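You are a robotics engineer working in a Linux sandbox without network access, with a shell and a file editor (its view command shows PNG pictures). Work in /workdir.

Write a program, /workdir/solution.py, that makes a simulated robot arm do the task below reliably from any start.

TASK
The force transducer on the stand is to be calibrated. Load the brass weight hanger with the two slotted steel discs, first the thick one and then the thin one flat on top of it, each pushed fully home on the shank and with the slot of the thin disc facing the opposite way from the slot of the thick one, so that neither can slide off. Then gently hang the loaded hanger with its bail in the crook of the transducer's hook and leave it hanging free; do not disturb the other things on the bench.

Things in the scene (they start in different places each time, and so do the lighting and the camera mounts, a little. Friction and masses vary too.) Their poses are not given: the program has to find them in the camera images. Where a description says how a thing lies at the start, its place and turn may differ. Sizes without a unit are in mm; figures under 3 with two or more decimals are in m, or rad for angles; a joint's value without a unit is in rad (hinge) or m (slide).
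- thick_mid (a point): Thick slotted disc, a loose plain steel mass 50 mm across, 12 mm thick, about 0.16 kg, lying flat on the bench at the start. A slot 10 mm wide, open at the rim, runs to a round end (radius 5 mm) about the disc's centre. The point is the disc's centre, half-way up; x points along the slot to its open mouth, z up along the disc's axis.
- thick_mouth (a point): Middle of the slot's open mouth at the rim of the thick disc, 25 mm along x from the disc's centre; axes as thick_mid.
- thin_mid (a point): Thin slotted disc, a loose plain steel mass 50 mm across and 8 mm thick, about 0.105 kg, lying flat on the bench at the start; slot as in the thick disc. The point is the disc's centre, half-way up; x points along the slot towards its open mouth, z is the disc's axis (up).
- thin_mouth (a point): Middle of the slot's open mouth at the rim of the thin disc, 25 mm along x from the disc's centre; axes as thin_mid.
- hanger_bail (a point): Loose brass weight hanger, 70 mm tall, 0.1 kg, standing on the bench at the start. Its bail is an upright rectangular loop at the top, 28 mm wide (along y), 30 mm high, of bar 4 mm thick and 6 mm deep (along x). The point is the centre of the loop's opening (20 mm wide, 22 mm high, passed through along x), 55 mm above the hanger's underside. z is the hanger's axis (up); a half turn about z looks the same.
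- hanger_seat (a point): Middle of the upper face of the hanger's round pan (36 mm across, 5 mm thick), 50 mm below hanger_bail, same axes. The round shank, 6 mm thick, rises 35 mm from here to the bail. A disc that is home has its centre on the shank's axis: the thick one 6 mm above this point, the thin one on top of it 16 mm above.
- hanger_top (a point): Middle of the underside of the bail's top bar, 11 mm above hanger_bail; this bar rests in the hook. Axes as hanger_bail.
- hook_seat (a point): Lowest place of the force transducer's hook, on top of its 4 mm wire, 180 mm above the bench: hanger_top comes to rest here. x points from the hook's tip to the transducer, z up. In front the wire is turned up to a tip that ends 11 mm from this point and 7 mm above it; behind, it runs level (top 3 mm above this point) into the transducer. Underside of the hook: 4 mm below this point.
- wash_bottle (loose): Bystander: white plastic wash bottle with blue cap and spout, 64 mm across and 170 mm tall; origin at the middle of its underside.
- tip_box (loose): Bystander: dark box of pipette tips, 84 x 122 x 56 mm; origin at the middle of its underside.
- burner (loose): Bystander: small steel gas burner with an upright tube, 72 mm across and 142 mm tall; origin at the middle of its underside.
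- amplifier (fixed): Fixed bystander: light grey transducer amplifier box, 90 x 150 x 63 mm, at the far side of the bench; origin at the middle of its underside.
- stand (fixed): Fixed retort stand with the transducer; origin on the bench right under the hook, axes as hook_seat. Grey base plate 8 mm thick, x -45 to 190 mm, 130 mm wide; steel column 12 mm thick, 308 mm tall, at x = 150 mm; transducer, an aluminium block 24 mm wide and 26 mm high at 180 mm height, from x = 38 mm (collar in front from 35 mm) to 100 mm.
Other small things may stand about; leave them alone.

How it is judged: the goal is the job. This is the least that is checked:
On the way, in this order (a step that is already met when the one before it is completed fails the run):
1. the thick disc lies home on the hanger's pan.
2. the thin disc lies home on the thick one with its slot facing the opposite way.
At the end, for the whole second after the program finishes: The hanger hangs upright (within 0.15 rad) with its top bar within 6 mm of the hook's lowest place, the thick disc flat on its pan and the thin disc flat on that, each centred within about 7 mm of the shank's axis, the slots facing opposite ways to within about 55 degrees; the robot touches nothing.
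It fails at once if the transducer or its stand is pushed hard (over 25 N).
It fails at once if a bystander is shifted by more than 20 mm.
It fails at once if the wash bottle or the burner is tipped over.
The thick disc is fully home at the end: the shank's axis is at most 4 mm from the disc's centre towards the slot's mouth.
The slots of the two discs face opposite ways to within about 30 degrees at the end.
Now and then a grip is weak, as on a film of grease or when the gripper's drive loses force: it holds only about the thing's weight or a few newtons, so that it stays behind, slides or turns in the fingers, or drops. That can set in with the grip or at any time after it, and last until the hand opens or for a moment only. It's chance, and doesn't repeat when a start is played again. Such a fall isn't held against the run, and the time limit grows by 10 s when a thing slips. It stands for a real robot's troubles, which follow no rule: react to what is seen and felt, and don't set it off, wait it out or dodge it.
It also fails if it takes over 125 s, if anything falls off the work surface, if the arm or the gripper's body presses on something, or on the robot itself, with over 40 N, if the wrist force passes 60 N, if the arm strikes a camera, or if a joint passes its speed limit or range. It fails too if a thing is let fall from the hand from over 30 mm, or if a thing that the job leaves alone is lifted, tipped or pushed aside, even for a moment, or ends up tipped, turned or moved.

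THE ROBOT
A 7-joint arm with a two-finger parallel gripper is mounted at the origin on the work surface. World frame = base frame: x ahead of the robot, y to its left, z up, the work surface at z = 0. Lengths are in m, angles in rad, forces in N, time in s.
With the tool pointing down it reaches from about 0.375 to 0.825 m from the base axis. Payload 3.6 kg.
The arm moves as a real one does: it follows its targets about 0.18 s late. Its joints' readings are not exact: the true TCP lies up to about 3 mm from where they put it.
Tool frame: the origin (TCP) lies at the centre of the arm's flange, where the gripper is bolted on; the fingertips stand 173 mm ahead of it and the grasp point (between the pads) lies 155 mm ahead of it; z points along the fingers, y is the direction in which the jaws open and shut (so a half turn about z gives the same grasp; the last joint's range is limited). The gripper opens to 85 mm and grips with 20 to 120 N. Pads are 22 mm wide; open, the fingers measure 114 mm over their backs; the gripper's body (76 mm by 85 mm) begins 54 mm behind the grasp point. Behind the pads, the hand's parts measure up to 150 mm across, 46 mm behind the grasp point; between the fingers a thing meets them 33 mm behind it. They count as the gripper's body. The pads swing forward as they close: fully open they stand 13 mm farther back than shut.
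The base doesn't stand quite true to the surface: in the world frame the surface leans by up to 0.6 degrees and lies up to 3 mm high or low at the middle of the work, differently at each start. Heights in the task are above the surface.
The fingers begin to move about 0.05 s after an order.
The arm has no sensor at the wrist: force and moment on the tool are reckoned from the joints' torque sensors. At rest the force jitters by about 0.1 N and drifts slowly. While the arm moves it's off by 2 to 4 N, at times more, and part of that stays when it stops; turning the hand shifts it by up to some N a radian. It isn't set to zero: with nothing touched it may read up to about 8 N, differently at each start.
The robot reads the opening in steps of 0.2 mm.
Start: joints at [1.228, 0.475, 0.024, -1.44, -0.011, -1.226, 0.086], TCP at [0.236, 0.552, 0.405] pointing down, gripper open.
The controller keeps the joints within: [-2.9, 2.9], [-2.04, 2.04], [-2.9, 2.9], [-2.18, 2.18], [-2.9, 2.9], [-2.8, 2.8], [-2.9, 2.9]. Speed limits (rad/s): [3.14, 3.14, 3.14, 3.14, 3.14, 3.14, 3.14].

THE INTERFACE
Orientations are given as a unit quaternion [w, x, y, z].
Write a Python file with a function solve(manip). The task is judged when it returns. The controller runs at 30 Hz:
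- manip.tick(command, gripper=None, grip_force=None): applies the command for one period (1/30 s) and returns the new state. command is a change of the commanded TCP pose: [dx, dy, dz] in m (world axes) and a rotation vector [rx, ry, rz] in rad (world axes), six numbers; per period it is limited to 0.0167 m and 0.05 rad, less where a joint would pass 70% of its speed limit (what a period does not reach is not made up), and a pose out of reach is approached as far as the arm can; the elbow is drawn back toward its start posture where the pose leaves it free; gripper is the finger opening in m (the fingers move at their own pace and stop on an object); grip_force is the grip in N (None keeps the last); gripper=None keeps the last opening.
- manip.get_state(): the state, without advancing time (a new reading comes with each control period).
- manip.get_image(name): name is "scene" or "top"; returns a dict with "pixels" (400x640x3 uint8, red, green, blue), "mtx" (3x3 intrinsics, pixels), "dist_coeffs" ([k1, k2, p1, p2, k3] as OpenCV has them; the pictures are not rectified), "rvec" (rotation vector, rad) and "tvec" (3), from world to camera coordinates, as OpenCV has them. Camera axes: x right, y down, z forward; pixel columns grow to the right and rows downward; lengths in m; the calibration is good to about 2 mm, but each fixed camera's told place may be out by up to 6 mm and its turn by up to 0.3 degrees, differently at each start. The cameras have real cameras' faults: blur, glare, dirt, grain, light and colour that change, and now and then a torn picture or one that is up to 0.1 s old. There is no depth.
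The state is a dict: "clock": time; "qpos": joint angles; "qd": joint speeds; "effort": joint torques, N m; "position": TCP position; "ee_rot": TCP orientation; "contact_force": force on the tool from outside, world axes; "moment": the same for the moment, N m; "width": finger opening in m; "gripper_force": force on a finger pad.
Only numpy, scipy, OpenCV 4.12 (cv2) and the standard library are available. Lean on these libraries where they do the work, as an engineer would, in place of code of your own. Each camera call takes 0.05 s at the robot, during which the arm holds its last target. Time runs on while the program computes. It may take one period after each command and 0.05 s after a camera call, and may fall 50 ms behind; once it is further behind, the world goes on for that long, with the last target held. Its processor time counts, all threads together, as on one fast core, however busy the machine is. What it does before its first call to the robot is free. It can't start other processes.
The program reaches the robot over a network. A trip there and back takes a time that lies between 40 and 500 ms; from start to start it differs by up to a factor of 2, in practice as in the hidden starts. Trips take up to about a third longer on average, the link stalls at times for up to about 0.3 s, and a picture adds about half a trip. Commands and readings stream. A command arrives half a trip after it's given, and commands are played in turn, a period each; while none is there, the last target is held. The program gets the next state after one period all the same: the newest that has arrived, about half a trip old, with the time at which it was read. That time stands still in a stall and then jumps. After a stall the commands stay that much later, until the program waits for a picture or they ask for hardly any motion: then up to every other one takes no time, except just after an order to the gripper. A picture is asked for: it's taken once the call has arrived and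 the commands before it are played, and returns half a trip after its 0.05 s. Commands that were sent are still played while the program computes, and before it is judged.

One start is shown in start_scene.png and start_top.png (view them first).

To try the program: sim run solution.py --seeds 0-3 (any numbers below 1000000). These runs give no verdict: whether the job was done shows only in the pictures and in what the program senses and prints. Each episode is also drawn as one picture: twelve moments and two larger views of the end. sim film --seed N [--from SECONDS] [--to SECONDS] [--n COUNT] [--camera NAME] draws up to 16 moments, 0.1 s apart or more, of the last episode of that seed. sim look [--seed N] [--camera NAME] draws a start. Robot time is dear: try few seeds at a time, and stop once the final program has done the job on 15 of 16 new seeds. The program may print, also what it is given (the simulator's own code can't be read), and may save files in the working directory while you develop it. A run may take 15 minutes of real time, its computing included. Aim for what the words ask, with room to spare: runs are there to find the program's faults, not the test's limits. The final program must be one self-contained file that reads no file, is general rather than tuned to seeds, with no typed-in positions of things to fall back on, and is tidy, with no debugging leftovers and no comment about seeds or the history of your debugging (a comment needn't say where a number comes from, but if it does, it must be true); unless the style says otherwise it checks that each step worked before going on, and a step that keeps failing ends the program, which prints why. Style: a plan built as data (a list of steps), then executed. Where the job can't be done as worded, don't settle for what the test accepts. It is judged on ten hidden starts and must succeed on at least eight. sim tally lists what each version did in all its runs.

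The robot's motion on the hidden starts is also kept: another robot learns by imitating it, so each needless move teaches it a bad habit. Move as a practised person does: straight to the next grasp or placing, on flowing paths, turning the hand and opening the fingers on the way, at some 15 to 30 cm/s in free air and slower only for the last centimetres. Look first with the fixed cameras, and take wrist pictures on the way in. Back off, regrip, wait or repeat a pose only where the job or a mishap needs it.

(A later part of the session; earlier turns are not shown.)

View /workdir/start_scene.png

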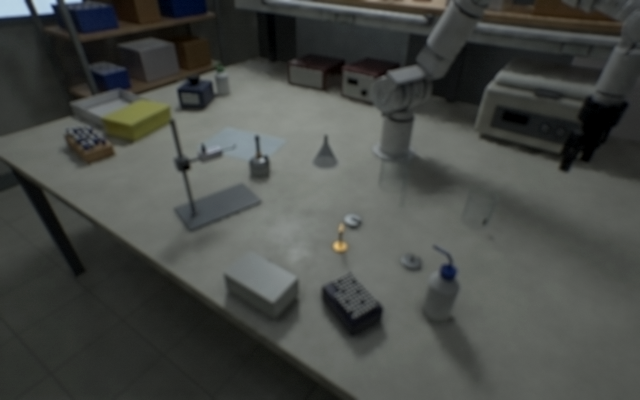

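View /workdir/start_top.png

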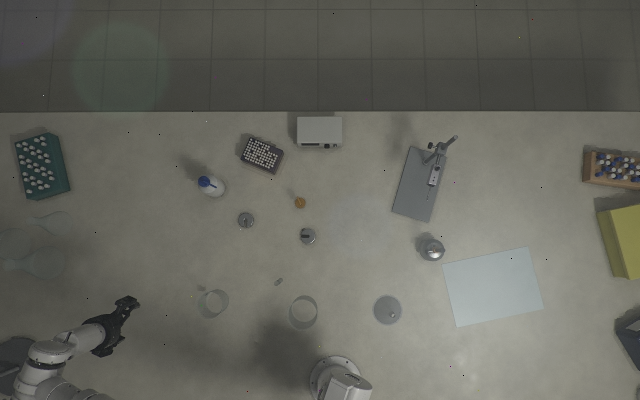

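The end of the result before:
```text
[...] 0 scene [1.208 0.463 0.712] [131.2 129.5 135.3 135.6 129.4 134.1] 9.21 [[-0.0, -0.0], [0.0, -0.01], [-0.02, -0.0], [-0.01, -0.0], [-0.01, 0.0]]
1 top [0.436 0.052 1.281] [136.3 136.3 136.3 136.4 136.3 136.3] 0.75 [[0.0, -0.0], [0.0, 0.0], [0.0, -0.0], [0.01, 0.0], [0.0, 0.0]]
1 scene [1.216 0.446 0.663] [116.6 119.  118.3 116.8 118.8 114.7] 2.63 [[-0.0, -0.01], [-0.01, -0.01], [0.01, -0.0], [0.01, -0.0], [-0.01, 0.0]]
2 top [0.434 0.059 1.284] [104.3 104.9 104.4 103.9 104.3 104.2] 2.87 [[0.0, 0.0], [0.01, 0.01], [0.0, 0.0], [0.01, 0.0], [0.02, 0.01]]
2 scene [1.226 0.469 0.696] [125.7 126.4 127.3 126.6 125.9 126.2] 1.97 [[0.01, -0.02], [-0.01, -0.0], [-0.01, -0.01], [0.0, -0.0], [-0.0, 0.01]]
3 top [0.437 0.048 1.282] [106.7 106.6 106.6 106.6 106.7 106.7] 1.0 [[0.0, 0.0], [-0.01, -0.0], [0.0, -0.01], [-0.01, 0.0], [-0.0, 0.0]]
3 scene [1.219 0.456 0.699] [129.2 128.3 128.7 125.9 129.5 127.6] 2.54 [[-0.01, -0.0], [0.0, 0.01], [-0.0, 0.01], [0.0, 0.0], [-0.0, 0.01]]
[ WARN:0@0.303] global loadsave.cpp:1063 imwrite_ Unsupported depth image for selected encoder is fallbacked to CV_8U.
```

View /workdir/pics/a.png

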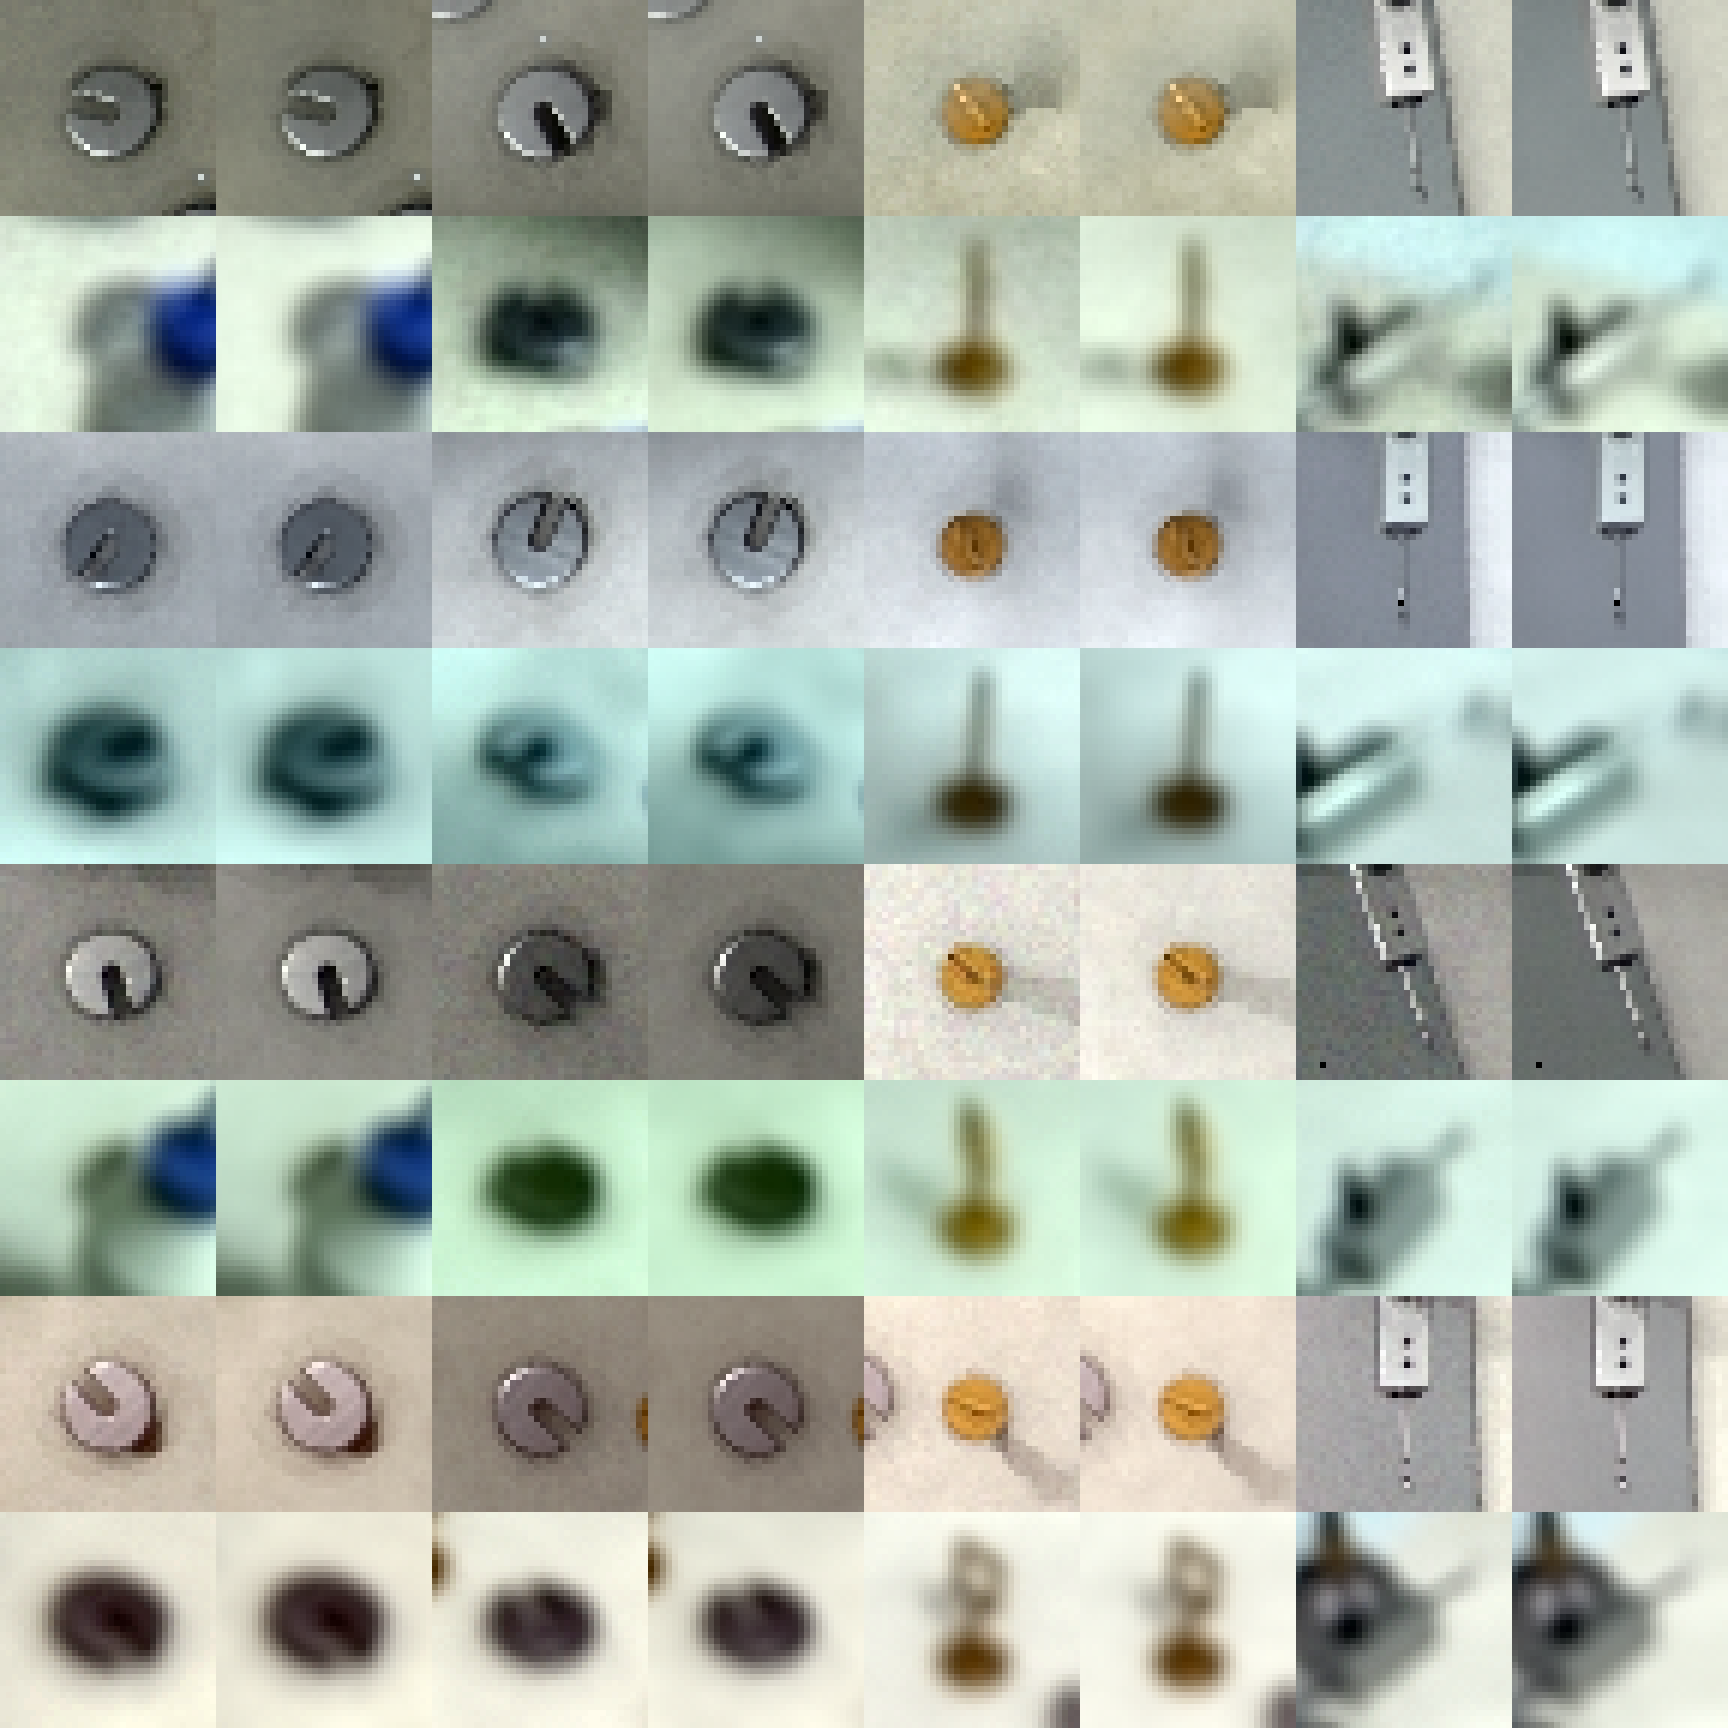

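```bash
cd /workdir; cat > grab.py <<'E'
import numpy as np, pickle
def solve(manip):
    out={'state':manip.get_state(),'scene':[],'top':[]}
    for c in('top','scene','top','scene','top'):
        out[c].append(manip.get_image(c))
    n='data/g_%.6f.pkl'%abs(out['top'][0]['tvec'][0])
    pickle.dump(out,open(n,'wb')); print('FILE',n)
E
cat > run.sh <<'E'
#!/bin/bash
# run.sh prog seeds prefix
sim run $1 --seeds $2 > last.log 2>&1
awk -v p=$3 '/^seed /{s=$2;sub(":","",s)} /FILE/{print "mv "$2" data/"p s".pkl"}' last.log | sh
cat last.log
E
chmod +x run.sh; ./run.sh grab.py 4-27 s | grep -c FILE
cat > v.py <<'E'
import pickle,cv2,numpy as np
T=[]
for s in range(4,28):
    d=pickle.load(open(f'data/s{s}.pkl','rb'))
    t=np.median([i['pixels'] for i in d['top']],0).astype(np.uint8)[100:300,170:470,::-1]
    t=cv2.resize(t,None,fx=1.6,fy=1.6,interpolation=cv2.INTER_CUBIC);cv2.putText(t,str(s),(5,20),0,.7,(0,255,255),2);T.append(t)
cv2.imwrite('pics/a.png',np.vstack([np.hstack(T[i:i+4]) for i in range(0,24,4)]))
E
python3 v.py
```

View /workdir/pics/a.png

```text
24
```

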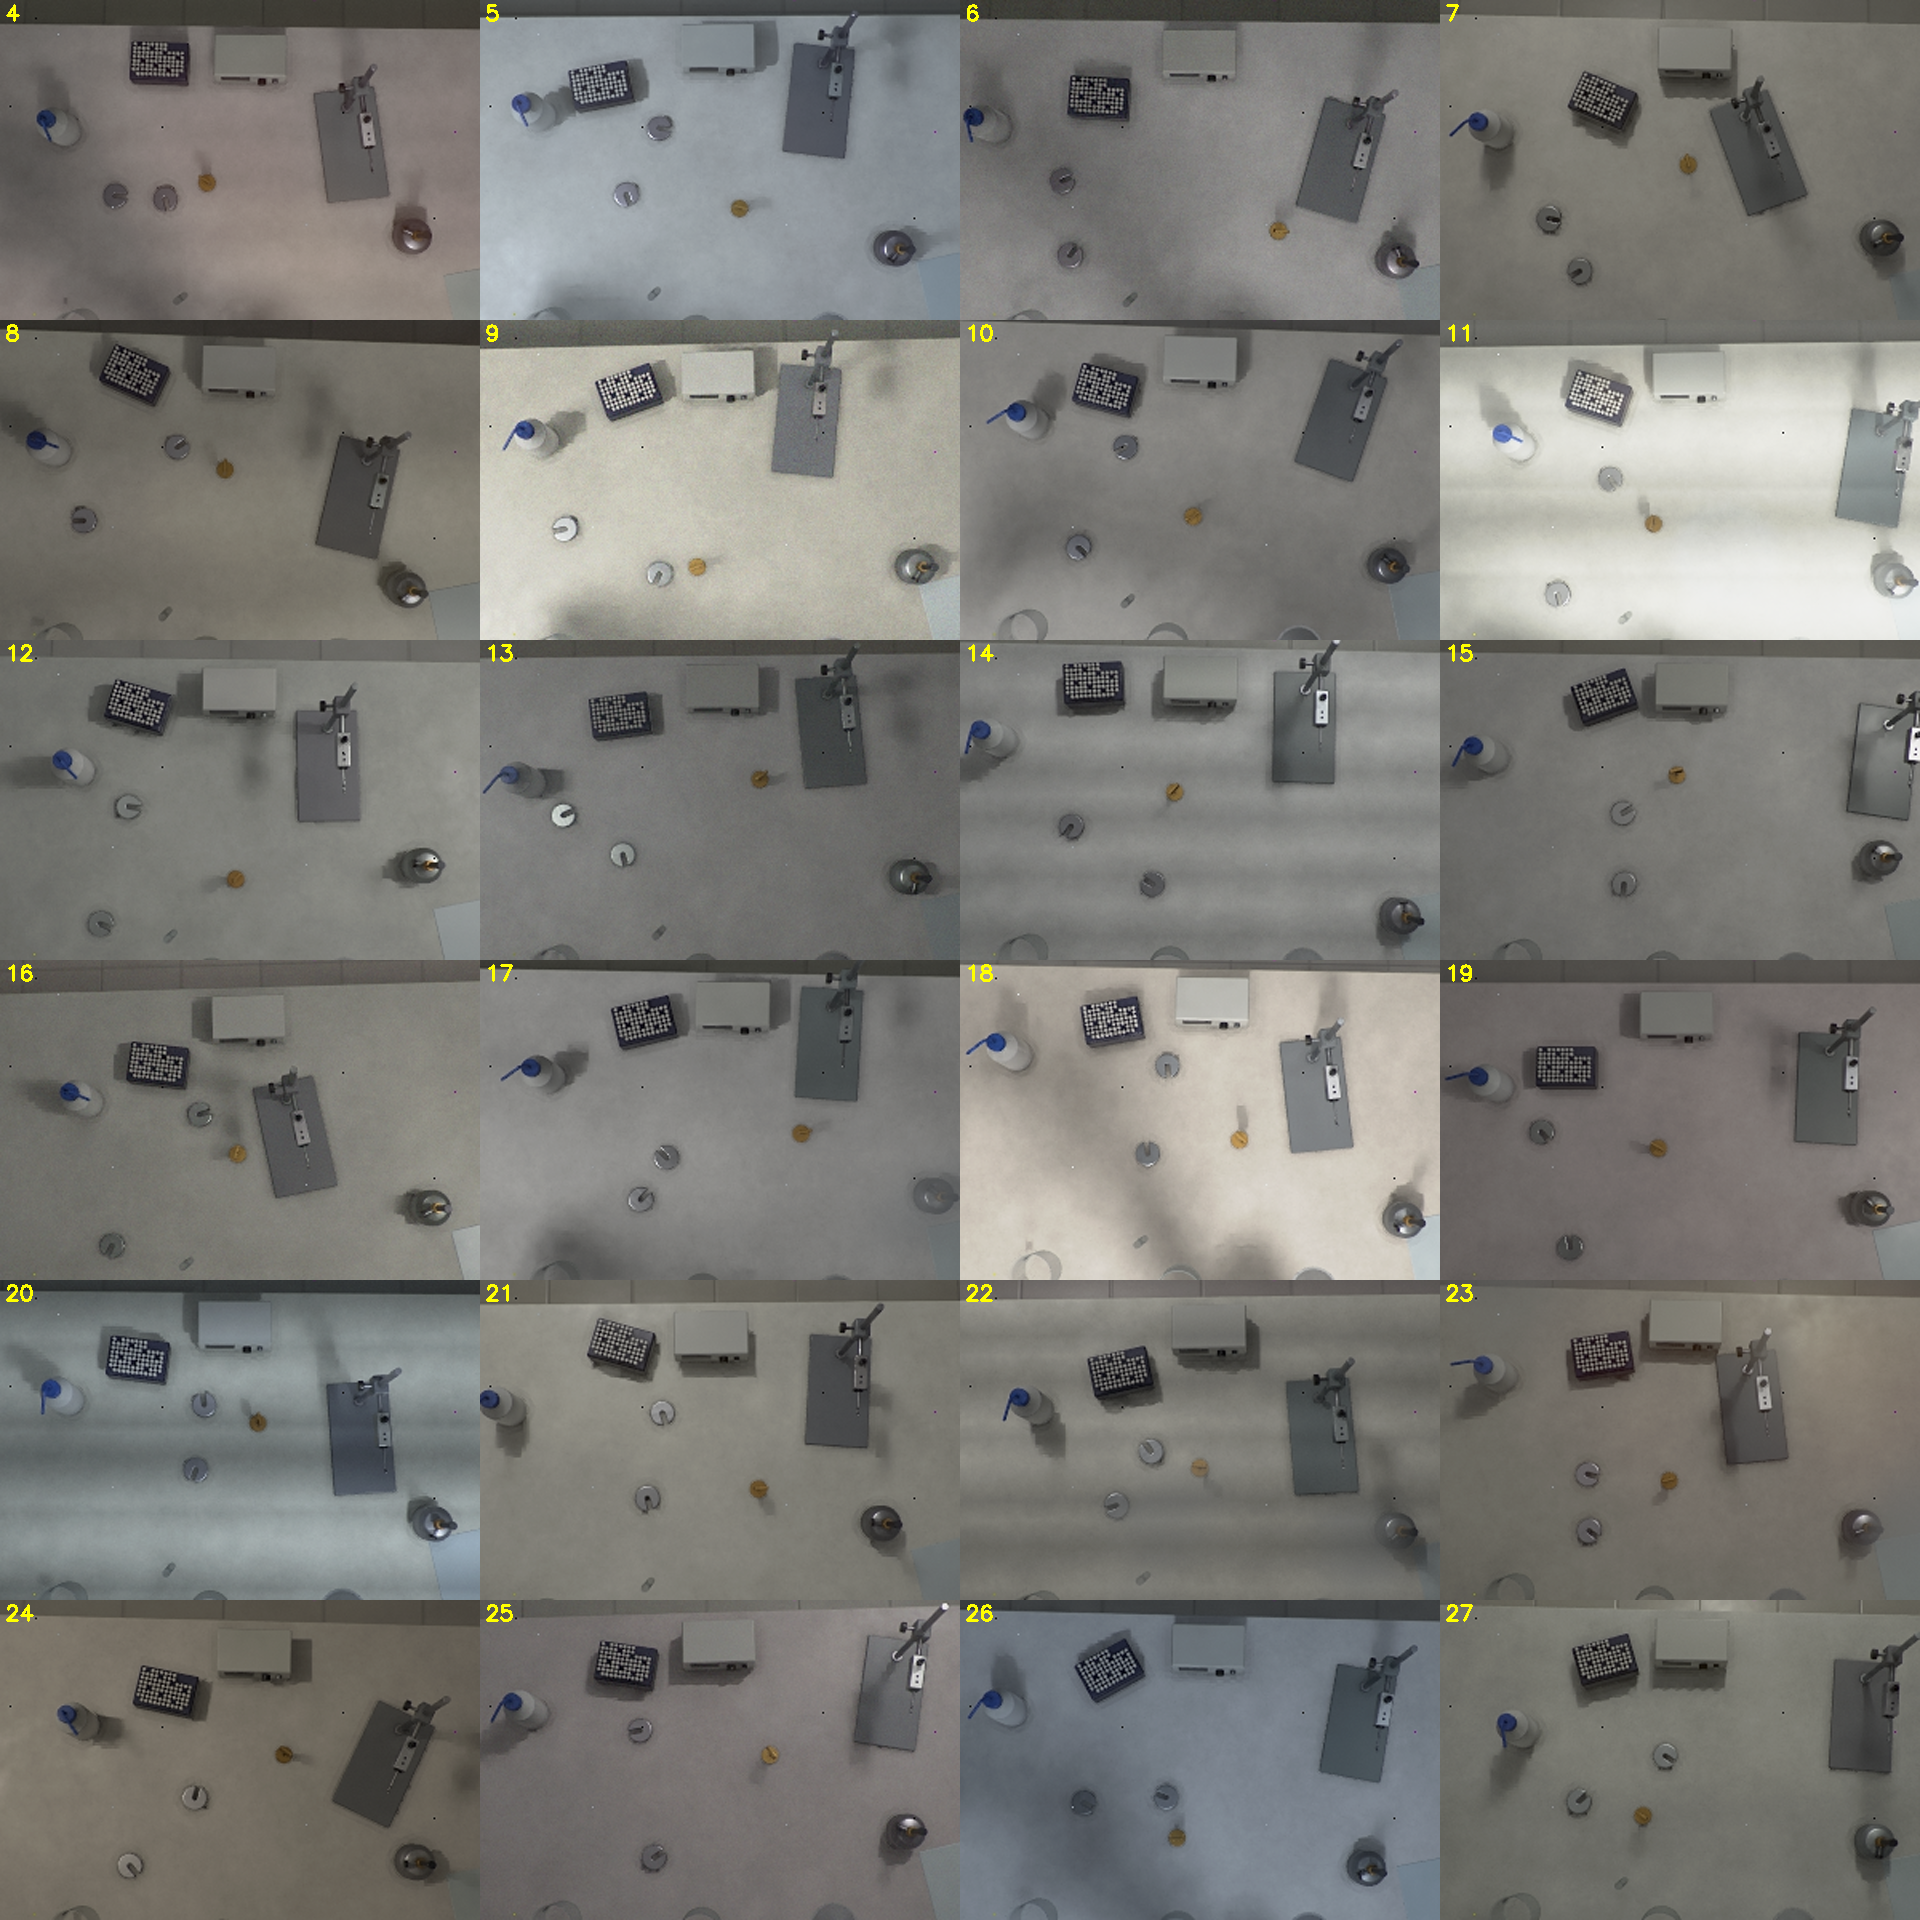

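```bash
cd /workdir; cat > vis.py <<'E'
import cv2
import numpy as np
from scipy import ndimage, optimize
from scipy.spatial.transform import Rotation

DISC_R, SLOT_R = 0.025, 0.005
THICK, THIN = 0.012, 0.008
PAN_R, PAN_H = 0.018, 0.005
BENCH = (0.30, 0.90, -0.55, 0.45)

def unit(a):
    return np.array([np.cos(a), np.sin(a)])

def wrap(a, period=2 * np.pi):
    return (a + period / 2) % period - period / 2

def at(xy, z):
    xy = np.asarray(xy, float)[..., :2]
    return np.concatenate([xy, np.full(xy.shape[:-1] + (1,), z)], -1)

class Photo:
    """One or more frames of a still scene, with the camera's geometry."""

    def __init__(self, frames):
        first = frames[0]
        stack = np.array([f["pixels"] for f in frames], np.float32)
        if len(stack) == 3:
            self.rgb = stack.sum(0) - stack.max(0) - stack.min(0)
        else:
            self.rgb = stack.mean(0)
        self.mtx = np.array(first["mtx"], float)
        self.dist = np.array(first["dist_coeffs"], float)
        self.rot = Rotation.from_rotvec(np.ravel(first["rvec"])).as_matrix()
        self.eye = -self.rot.T @ np.ravel(first["tvec"])

    def project(self, points):
        p = (np.asarray(points) - self.eye) @ self.rot.T
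        x, y = p[..., 0] / p[..., 2], p[..., 1] / p[..., 2]
        k1, k2, p1, p2, k3 = self.dist
        r = x * x + y * y
        g = 1 + r * (k1 + r * (k2 + r * k3))
        u = x * g + 2 * p1 * x * y + p2 * (r + 2 * x * x)
        v = y * g + 2 * p2 * x * y + p1 * (r + 2 * y * y)
        return np.stack([u, v], -1) * np.diag(self.mtx)[:2] + self.mtx[:2, 2]

    def rays(self, pixels):
        pixels = np.asarray(pixels, float)
        n = cv2.undistortPoints(pixels.reshape(-1, 1, 2), self.mtx, self.dist)
        return at(n.reshape(pixels.shape), 1.0) @ self.rot

    def on_plane(self, pixels, z):
        d = self.rays(pixels)
        return self.eye[:2] + d[..., :2] * (z - self.eye[2]) / d[..., 2:]

    def plan_view(self, box, z, step):
        xs, ys = np.arange(box[0], box[1], step), np.arange(box[2], box[3], step)
        grid = np.stack(np.meshgrid(xs, ys, indexing="ij"), -1)
        uv = self.project(at(grid, z)).astype(np.float32)
        return cv2.remap(self.rgb, uv, None, cv2.INTER_CUBIC, borderMode=cv2.BORDER_REPLICATE), grid

    def window(self, points, margin):
        uv = self.project(np.reshape(points, (-1, 3)))
        h, w = self.rgb.shape[:2]
        u0, v0 = np.clip(np.floor(uv.min(0) - margin), 0, [w - 2, h - 2]).astype(int)
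        u1, v1 = np.clip(np.ceil(uv.max(0) + margin) + 1, [u0 + 2, v0 + 2], [w, h]).astype(int)
        return self.rgb[v0:v1, u0:u1], np.stack(np.meshgrid(np.arange(u0, u1), np.arange(v0, v1)), -1)

def edge_field(rgb, floor=0.02):
    g = cv2.GaussianBlur(np.log(np.maximum(rgb.mean(2), 0) + 10), (0, 0), 0.6)
    d = (cv2.Scharr(g, -1, 0, 1) + 1j * cv2.Scharr(g, -1, 1, 0)) / 32
    t = d * d
    blur = lambda a: cv2.GaussianBlur(np.ascontiguousarray(a), (0, 0), 0.9)
    return (blur(t.real) + 1j * blur(t.imag)) / (blur(np.abs(t)) + floor ** 2)

def disc_candidates(top, count, box=BENCH, z=0.01):
    step = 0.002
    rgb, grid = top.plan_view(box, z, step)
    e = edge_field(rgb)
    k = np.arange(-16, 17) * step
    w = k[:, None] + 1j * k[None]
    ring = np.exp(-0.5 * ((np.abs(w) - DISC_R) / 0.0015) ** 2)
    ring = ring / ring.sum() * np.exp(2j * np.angle(w))
    score = cv2.filter2D(e.real.copy(), -1, ring.real.copy()) + cv2.filter2D(e.imag.copy(), -1, ring.imag.copy())
    peaks = np.argwhere(score == cv2.dilate(score, np.ones((21, 21))))
    peaks = sorted(map(tuple, peaks), key=lambda p: -score[p])[:count]
    return [(grid[p], score[p]) for p in peaks]

def brassiness(rgb):
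    return (rgb[..., 0] - rgb[..., 2]) / (rgb.mean(-1) + 10)

def hanger_candidates(top,count):
    step=0.002
    rgb, grid = top.plan_view(BENCH, PAN_H, step)
    b = brassiness(rgb)
    score = cv2.GaussianBlur(b,(0,0),6)-cv2.GaussianBlur(b,(0,0),14)
    peaks = np.argwhere(score == cv2.dilate(score, np.ones((21, 21))))
    peaks = sorted(map(tuple, peaks), key=lambda p: -score[p])[:count]
    return [(grid[p], score[p]) for p in peaks]
E
cat > t1.py <<'E'
from vis import *
import pickle,time
np.set_printoptions(precision=3,suppress=True,linewidth=200)
T=[]
for s in range(28):
    d=pickle.load(open(f'data/s{s}.pkl','rb'));top=Photo(d['top'][:3]);sc=Photo(d['scene'][:2])
    t=time.time();c=disc_candidates(top,4);h=hanger_candidates(top,2)
    print(s,*[f'{p} {v:.2f}' for p,v in c],'|',*[f'{p} {v:.2f}' for p,v in h],round(time.time()-t,2))
    r=[]
    for ph in(top,sc):
      for p,v in c[:2]:
        u,v=np.round(ph.project(at(p,.01))).astype(int);q=ph.rgb[v-15:v+15,u-15:u+15,::-1];q=np.clip((q/np.median(q,(0,1))-1)*330+150,0,255)
        r.append(cv2.resize(q,None,fx=5,fy=5,interpolation=cv2.INTER_NEAREST))
    r=np.hstack(r).astype(np.uint8);cv2.putText(r,str(s),(3,15),0,.5,(0,255,255),1);T.append(r)
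T+=[T[0]*0]*2
cv2.imwrite('pics/a.png',np.vstack([np.hstack(T[i:i+3]) for i in range(0,30,3)]))
E
python3 t1.py
```

View /workdir/pics/a.png

```text
0 [0.46  0.304] 0.76 [0.54  0.358] 0.64 [0.676 0.432] 0.50 [ 0.442 -0.29 ] 0.45 | [0.512 0.084] 0.10 [ 0.434 -0.316] 0.08 0.06
1 [0.588 0.22 ] 0.71 [0.396 0.356] 0.64 [ 0.386 -0.282] 0.45 [0.46 0.13] 0.42 | [0.462 0.13 ] 0.28 [ 0.392 -0.288] 0.10 0.05
2 [0.598 0.362] 0.83 [0.478 0.216] 0.68 [0.728 0.42 ] 0.49 [ 0.436 -0.302] 0.46 | [0.572 0.06 ] 0.31 [ 0.436 -0.296] 0.12 0.07
3 [0.536 0.28 ] 0.69 [0.516 0.174] 0.63 [ 0.414 -0.3  ] 0.50 [ 0.63  -0.144] 0.41 | [0.514 0.104] 0.29 [ 0.414 -0.328] 0.09 0.08
4 [0.514 0.222] 0.71 [0.526 0.328] 0.66 [0.552 0.138] 0.50 [0.652 0.434] 0.47 | [0.552 0.138] 0.31 [ 0.45  -0.302] 0.13 0.08
5 [0.656 0.168] 0.70 [0.52  0.236] 0.68 [ 0.408 -0.284] 0.49 [ 0.4   -0.314] 0.46 | [0.486 0.01 ] 0.29 [ 0.398 -0.314] 0.10 0.06
6 [0.402 0.308] 0.70 [0.556 0.33 ] 0.60 [ 0.456 -0.118] 0.44 [ 0.392 -0.36 ] 0.43 | [ 0.456 -0.118] 0.31 [ 0.396 -0.368] 0.10 0.05
7 [0.366 0.27 ] 0.75 [0.468 0.336] 0.72 [0.584 0.056] 0.52 [ 0.458 -0.34 ] 0.47 | [0.586 0.056] 0.29 [ 0.446 -0.348] 0.11 0.05
8 [0.654 0.166] 0.71 [0.498 0.352] 0.64 [ 0.37  -0.322] 0.53 [0.614 0.07 ] 0.46 | [0.614 0.07 ] 0.29 [ 0.376 -0.322] 0.09 0.05
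9 [0.512 0.38 ] 0.80 [0.416 0.186] 0.70 [ 0.876 -0.1  ] 0.50 [ 0.42  -0.322] 0.47 | [0.428 0.106] 0.26 [ 0.414 -0.356] 0.09 0.05
10 [0.42 0.29] 0.74 [0.632 0.202] 0.64 [0.704 0.434] 0.55 [ 0.392 -0.354] 0.52 | [0.494 0.056] 0.30 [ 0.4   -0.362] 0.12 0.05
11 [0.594 0.214] 0.67 [0.358 0.326] 0.65 [0.5   0.124] 0.38 [ 0.716 -0.316] 0.37 | [0.502 0.126] 0.21 [0.722 0.416] 0.05 0.05
12 [0.58  0.274] 0.74 [0.342 0.324] 0.61 [ 0.462 -0.34 ] 0.54 [0.654 0.376] 0.52 | [0.432 0.058] 0.31 [ 0.462 -0.34 ] 0.14 0.05
13 [0.564 0.386] 0.83 [0.478 0.264] 0.83 [ 0.424 -0.306] 0.46 [0.634 0.406] 0.45 | [ 0.634 -0.024] 0.28 [ 0.426 -0.338] 0.09 0.04
14 [0.394 0.144] 0.71 [0.51  0.316] 0.66 [0.584 0.104] 0.45 [ 0.354 -0.344] 0.44 | [0.586 0.104] 0.30 [ 0.34  -0.376] 0.11 0.04
15 [0.554 0.188] 0.70 [0.406 0.182] 0.69 [ 0.468 -0.346] 0.53 [0.634 0.08 ] 0.46 | [0.636 0.082] 0.29 [ 0.47 -0.35] 0.11 0.05
16 [0.352 0.338] 0.61 [0.618 0.146] 0.60 [ 0.416 -0.326] 0.48 [0.676 0.428] 0.45 | [0.536 0.074] 0.30 [0.638 0.448] 0.12 0.05
17 [0.414 0.238] 0.67 [0.5   0.184] 0.61 [ 0.554 -0.09 ] 0.53 [ 0.804 -0.042] 0.37 | [ 0.554 -0.09 ] 0.31 [ 0.9   -0.132] 0.04 0.05
18 [0.68  0.144] 0.68 [0.502 0.18 ] 0.67 [ 0.646 -0.208] 0.41 [ 0.386 -0.33 ] 0.41 | [ 0.532 -0.01 ] 0.27 [ 0.376 -0.358] 0.10 0.04
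19 [0.578 0.33 ] 0.64 [0.344 0.274] 0.62 [ 0.424 -0.352] 0.55 [0.546 0.094] 0.47 | [0.546 0.094] 0.29 [ 0.422 -0.356] 0.10 0.05
20 [0.652 0.106] 0.66 [0.52  0.128] 0.66 [0.684 0.428] 0.54 [ 0.616 -0.004] 0.53 | [ 0.616 -0.004] 0.30 [0.722 0.448] 0.12 0.05
21 [0.666 0.158] 0.75 [0.494 0.192] 0.64 [ 0.444 -0.296] 0.47 [ 0.508 -0.038] 0.44 | [ 0.508 -0.036] 0.30 [ 0.432 -0.298] 0.10 0.06
22 [0.57  0.172] 0.74 [0.462 0.24 ] 0.63 [ 0.604 -0.222] 0.44 [0.68  0.442] 0.43 | [0.536 0.07 ] 0.16 [0.726 0.448] 0.08 0.04
23 [0.388 0.234] 0.70 [0.504 0.24 ] 0.67 [0.49  0.072] 0.41 [ 0.406 -0.334] 0.40 | [0.49  0.074] 0.30 [0.772 0.02 ] 0.11 0.05
24 [0.514 0.176] 0.77 [0.368 0.3  ] 0.72 [0.648 0.354] 0.51 [ 0.392 -0.28 ] 0.44 | [ 0.606 -0.008] 0.29 [ 0.392 -0.288] 0.09 0.04
25 [0.64  0.222] 0.70 [0.376 0.192] 0.68 [ 0.42  -0.342] 0.47 [ 0.578 -0.05 ] 0.43 | [ 0.578 -0.052] 0.26 [ 0.412 -0.338] 0.08 0.05
26 [0.496 0.132] 0.67 [0.49 0.3 ] 0.62 [ 0.348 -0.298] 0.53 [0.42 0.11] 0.43 | [0.794 0.276] 0.59 [0.416 0.108] 0.29 0.04
27 [0.588 0.094] 0.74 [0.49  0.272] 0.69 [0.646 0.432] 0.58 [0.458 0.14 ] 0.53 | [0.46 0.14] 0.31 [ 0.416 -0.352] 0.11 0.05
```

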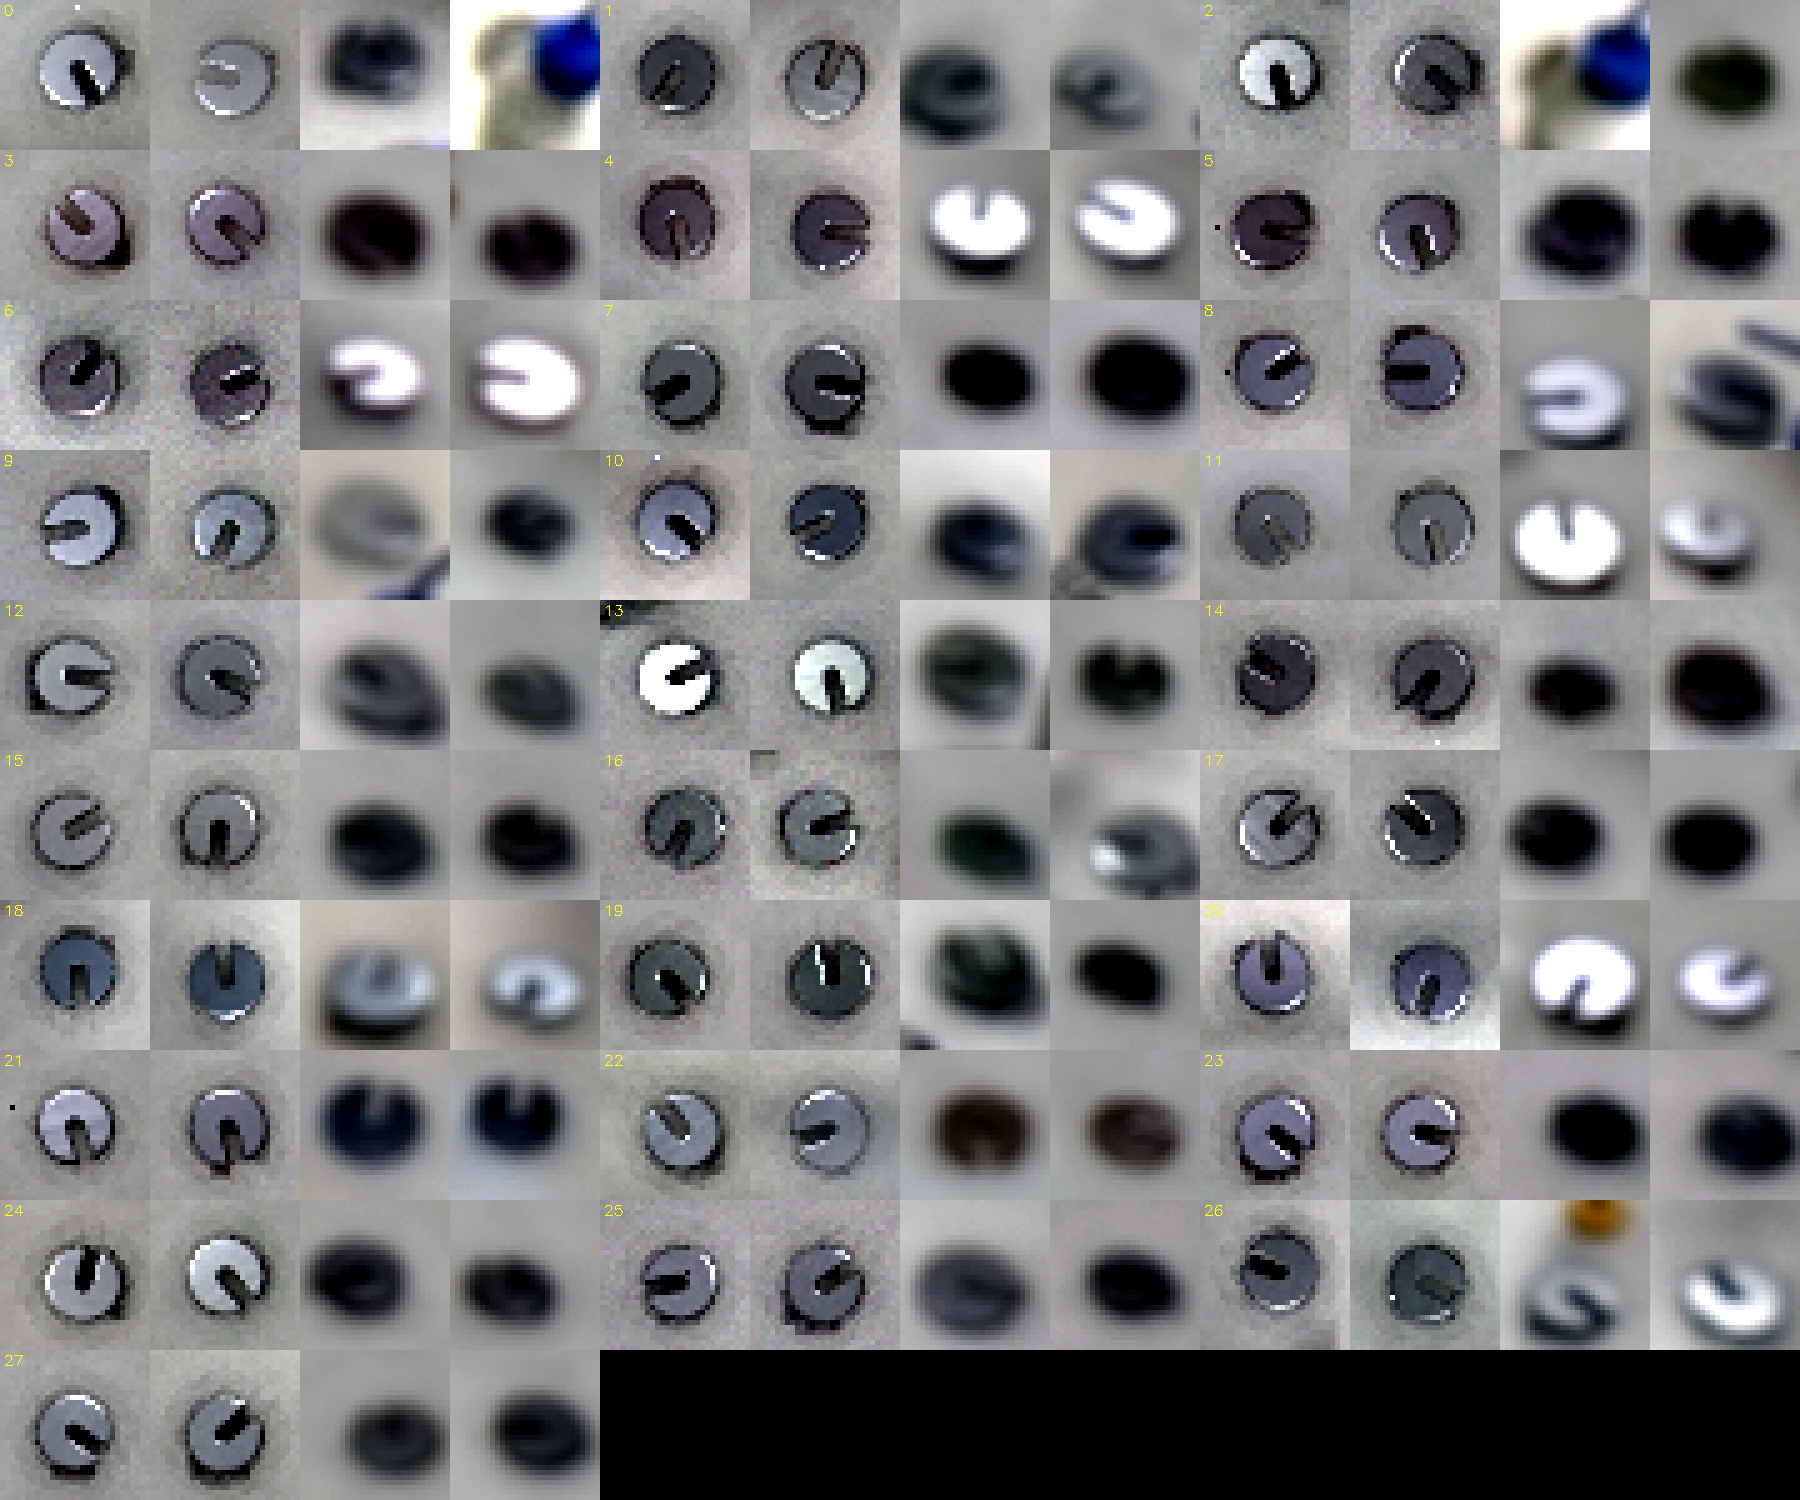

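```bash
cd /workdir; cat >> vis.py <<'E'

def soft(d, width):
    return 0.5 - 0.5 * np.tanh(d / width)

def regress(layers, data, weight=None):
    a = np.reshape(layers, (len(layers), -1)).T
    b = data.reshape(len(a), -1)
    if weight is not None:
        a, b = a * weight.reshape(-1, 1), b * weight.reshape(-1, 1)
    shades = np.linalg.solve(a.T @ a + 1e-4 * np.eye(a.shape[1]), a.T @ b)
    return b - a @ shades, shades

def fit_layers(draw, data, start, step, weight=None, rounds=2, evals=8):
    start, step = np.array(start, float), np.array(step, float)
    base = np.ones(data.shape[0] * data.shape[1]) if weight is None else weight.ravel()
    w, x = base, np.zeros(len(start))
    for _ in range(rounds):
        misfit = lambda x: regress(draw(start + x * step), data, w)[0].ravel()
        jac = lambda x: optimize.approx_fprime(x, misfit, 0.05)
        x = optimize.least_squares(misfit, x, jac, max_nfev=evals, xtol=3e-3, ftol=1e-3).x
        layers = draw(start + x * step)
        shades = regress(layers, data, w)[1]
        model = np.tensordot(np.array(layers), shades, (0, 0))
        err = np.linalg.norm((data.reshape(model.shape) - model), axis=-1).ravel()
        w = base / np.sqrt(1 + (err / (2.0 * np.percentile(err[base>0], 75) + 1e-9)) ** 2)
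    return start + x * step, shades, model

def ramps(uv):
    r = (uv - uv.mean((0, 1))) / 10
    return [np.ones(uv.shape[:2]), r[..., 0], r[..., 1]]

def disc_outline(xy, centre, slot):
    w = ((xy[..., 0] - centre[0]) + 1j * (xy[..., 1] - centre[1])) * np.exp(-1j * slot)
    s = np.minimum(w.real, 0) + 1j * w.imag
    rim, cut = np.abs(w) - DISC_R, SLOT_R - np.abs(s)
    return np.maximum(rim, cut), np.where(rim > cut, np.angle(w), np.angle(-s)), rim

CH=[0.0005,0.0013,0.0015]
def disc_layers(top, uv, height):
    upper, lower = top.on_plane(uv, height), top.on_plane(uv, 0.0)
    flat = ramps(uv)
    def draw(p):
        d, normal, rim = disc_outline(upper, p[:2], p[2])
        face = soft(d, CH[2])
        wall = soft(np.minimum(d, disc_outline(lower, p[:2], p[2])[0]), CH[2]) - face
        bevel = np.exp(-0.5 * ((d + CH[0]) / CH[1]) ** 2)
        whole = soft(rim, CH[2])
        return flat + [soft(rim - 0.009, 0.004), whole, wall, bevel] + [face * f for f in flat] + [
            bevel * f(k * normal) for k in (1, 2, 3, 4) for f in (np.cos, np.sin)]
    return draw

def fit_disc(top, xy, height=0.01):
    rgb, uv = top.window(at(xy, height), 13)
    data = np.log(rgb + 10)
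    draw = disc_layers(top, uv, height)
    turns = np.arange(0, 2 * np.pi, 0.2)
    slot = min(turns, key=lambda a: np.abs(regress(draw([*xy, a]), data)[0]).sum())
    p, shades, model = fit_layers(draw, data, [*xy, slot], [0.001, 0.001, 0.05])
    return p, data, model
E
cat > t2.py <<'E'
from vis import *
import vis,pickle,time
np.set_printoptions(precision=4,suppress=True,linewidth=200)
D=[pickle.load(open(f'data/s{s}.pkl','rb')) for s in range(28)]
TP=[Photo(d['top'][:3]) for d in D];C=[disc_candidates(t,2) for t in TP]
for ch in ([.0005,.0013,.0015],[.0005,.001,.0015],[.0005,.001,.001],[.001,.001,.001],[.0,.001,.001],[.0005,.0008,.001],[.0005,.0012,.0012]):
    vis.CH[:]=ch;t=time.time()
    R=[fit_disc(t,p) for t,c in zip(TP,C) for p,v in c]
    P=np.array([r[0] for r in R])
    if 'P0' not in dir():P0=P
    print(ch,np.mean([np.abs(r[1]-r[2]).mean() for r in R]),(P-P0).std(0),np.abs(P-P0).max(0),(time.time()-t)/56)
T=[]
for p,a,m in R:
    T.append(np.hstack([cv2.resize(np.clip((q-np.median(a,(0,1)))[:27,:27,::-1]*350+140,0,255).astype(np.uint8),None,fx=5,fy=5,interpolation=0) for q in(a,m)]))
cv2.imwrite('pics/a.png',np.vstack([np.hstack(T[i:i+7]) for i in range(0,56,7)]))
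pickle.dump(P.reshape(28,2,3),open('discs.pkl','wb'))
for s in range(28):
  out=[]
  for p in P.reshape(28,2,3)[s]:
    rgb,uv=TP[s].window(at(p[:2],0),18);g=np.log(rgb.mean(2));r=np.linalg.norm(TP[s].on_plane(uv,.01)-p[:2],axis=-1)
    f=ramps(uv);A=np.array(f+[f[1]**2,f[2]**2,f[1]*f[2],f[2]**3]);m=(r>.043)&(r<.06)
    g=g-np.tensordot(np.linalg.lstsq(A[:,m].T,g[m])[0],A,1)
    out.append(np.round([-1000*np.median(g[(r>a)&(r<a+.0025)]) for a in np.arange(.028,.044,.0025)]))
  print(s,*out)
E
python3 t2.py
```

View /workdir/pics/a.png

```text
[0.0005, 0.0013, 0.0015] 0.031189342208447577 [0. 0. 0.] [0. 0. 0.] 0.028493553400039673
[0.0005, 0.001, 0.0015] 0.03186870403060873 [0.0003 0.0003 0.7697] [0.002  0.0011 5.7403] 0.029872617551258633
[0.0005, 0.001, 0.001] 0.03196669261929968 [0.0004 0.0003 0.82  ] [0.0016 0.0016 5.9602] 0.029290190764835904
[0.001, 0.001, 0.001] 0.03220673404891077 [0.0005 0.0005 0.9132] [0.0025 0.0022 5.5093] 0.030222045523779734
[0.0, 0.001, 0.001] 0.03300112234033416 [0.0004 0.0004 1.1085] [0.0012 0.0012 5.9935] 0.02876237460545131
[0.0005, 0.0008, 0.001] 0.03309120951669078 [0.0005 0.0005 1.1144] [0.0017 0.0018 5.807 ] 0.028960262026105608
[0.0005, 0.0012, 0.0012] 0.03141287146842835 [0.0002 0.0002 0.2323] [0.0008 0.0009 1.7449] 0.028304483209337507
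0 [105.  55.  26.  36.  26.  10.   2.] [70. 40. 23. 23. 15.  8. -1.]
1 [139.  78.  56.  48.  38.  28.   5.] [99. 38. 32. 24. 25. 15.  2.]
2 [168.  78.  53.  41.  42.  22.   7.] [176.  78.  60.  39.  36.  24.   5.]
3 [144.  68.  46.  42.  28.  21.   2.] [136.  69.  55.  40.  28.  19.   7.]
4 [140.  65.  49.  46.  38.  23.   1.] [136.  51.  36.  40.  26.  19.   3.]
5 [140.  61.  40.  39.  24.  14.   5.] [91. 48. 34. 27. 24. 13.  2.]
6 [154.  86.  67.  62.  47.  29.   6.] [117.  50.  41.  31.  14.  13.   0.]
7 [130.  60.  41.  41.  30.  21.   3.] [152.  90.  56.  44.  45.  25.   5.]
8 [111.  43.  35.  31.  20.  15.   2.] [152.  58.  54.  47.  31.  23.   4.]
9 [99. 49. 38. 32. 29. 15.  0.] [120.  45.  39.  33.  25.  15.   5.]
10 [165.  97.  74.  57.  45.  27.   1.] [134.  61.  51.  38.  26.  25.   7.]
11 [91. 35. 24. 23. 17.  8.  2.] [72. 37. 24. 23. 17. 11.  1.]
12 [198.  81.  53.  52.  42.  24.   3.] [124.  60.  54.  48.  28.  21.  -6.]
13 [149.  84.  60.  47.  34.  36.   3.] [128.  60.  34.  34.  27.   9.   2.]
14 [125.  61.  54.  39.  36.  21.   3.] [160.  94.  74.  56.  38.  25.  -0.]
15 [130.  59.  42.  27.  28.  22.   4.] [147.  71.  47.  45.  30.  20.   2.]
16 [107.  44.  27.  23.  27.  12.   6.] [147.  81.  46.  41.  36.  19.   8.]
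17 [121.  61.  47.  50.  30.  20.  -1.] [98. 45. 31. 32. 23. 16.  2.]
18 [135.  58.  42.  46.  36.  24.   4.] [110.  29.  30.  28.  24.  16.  -7.]
19 [141.  78.  50.  48.  38.  23.   3.] [125.  58.  47.  25.  23.   8.   2.]
20 [124.  57.  47.  44.  31.  21.   5.] [119.  57.  38.  36.  32.  19.   4.]
21 [nan nan nan nan nan nan nan] [120.  66.  53.  43.  31.  21.   3.]
22 [162.  84.  58.  55.  37.  25.   6.] [119.  52.  35.  20.  16.  11.  -6.]
23 [170.  81.  57.  51.  38.  25.   3.] [120.  47.  35.  37.  29.  19.   2.]
24 [169.  76.  53.  47.  38.  25.   3.] [129.  55.  50.  43.  28.  20.   1.]
25 [124.  48.  34.  35.  25.  18.   6.] [167.  79.  50.  48.  41.  22.   5.]
26 [153.  79.  56.  51.  37.  20.   0.] [124.  55.  45.  37.  34.  22.   5.]
27 [143.  62.  38.  33.  29.  14.   1.] [127.  80.  55.  42.  34.  22.   1.]
/workdir/t2.py:20: RuntimeWarning: divide by zero encountered in log
  rgb,uv=TP[s].window(at(p[:2],0),18);g=np.log(rgb.mean(2));r=np.linalg.norm(TP[s].on_plane(uv,.01)-p[:2],axis=-1)
```

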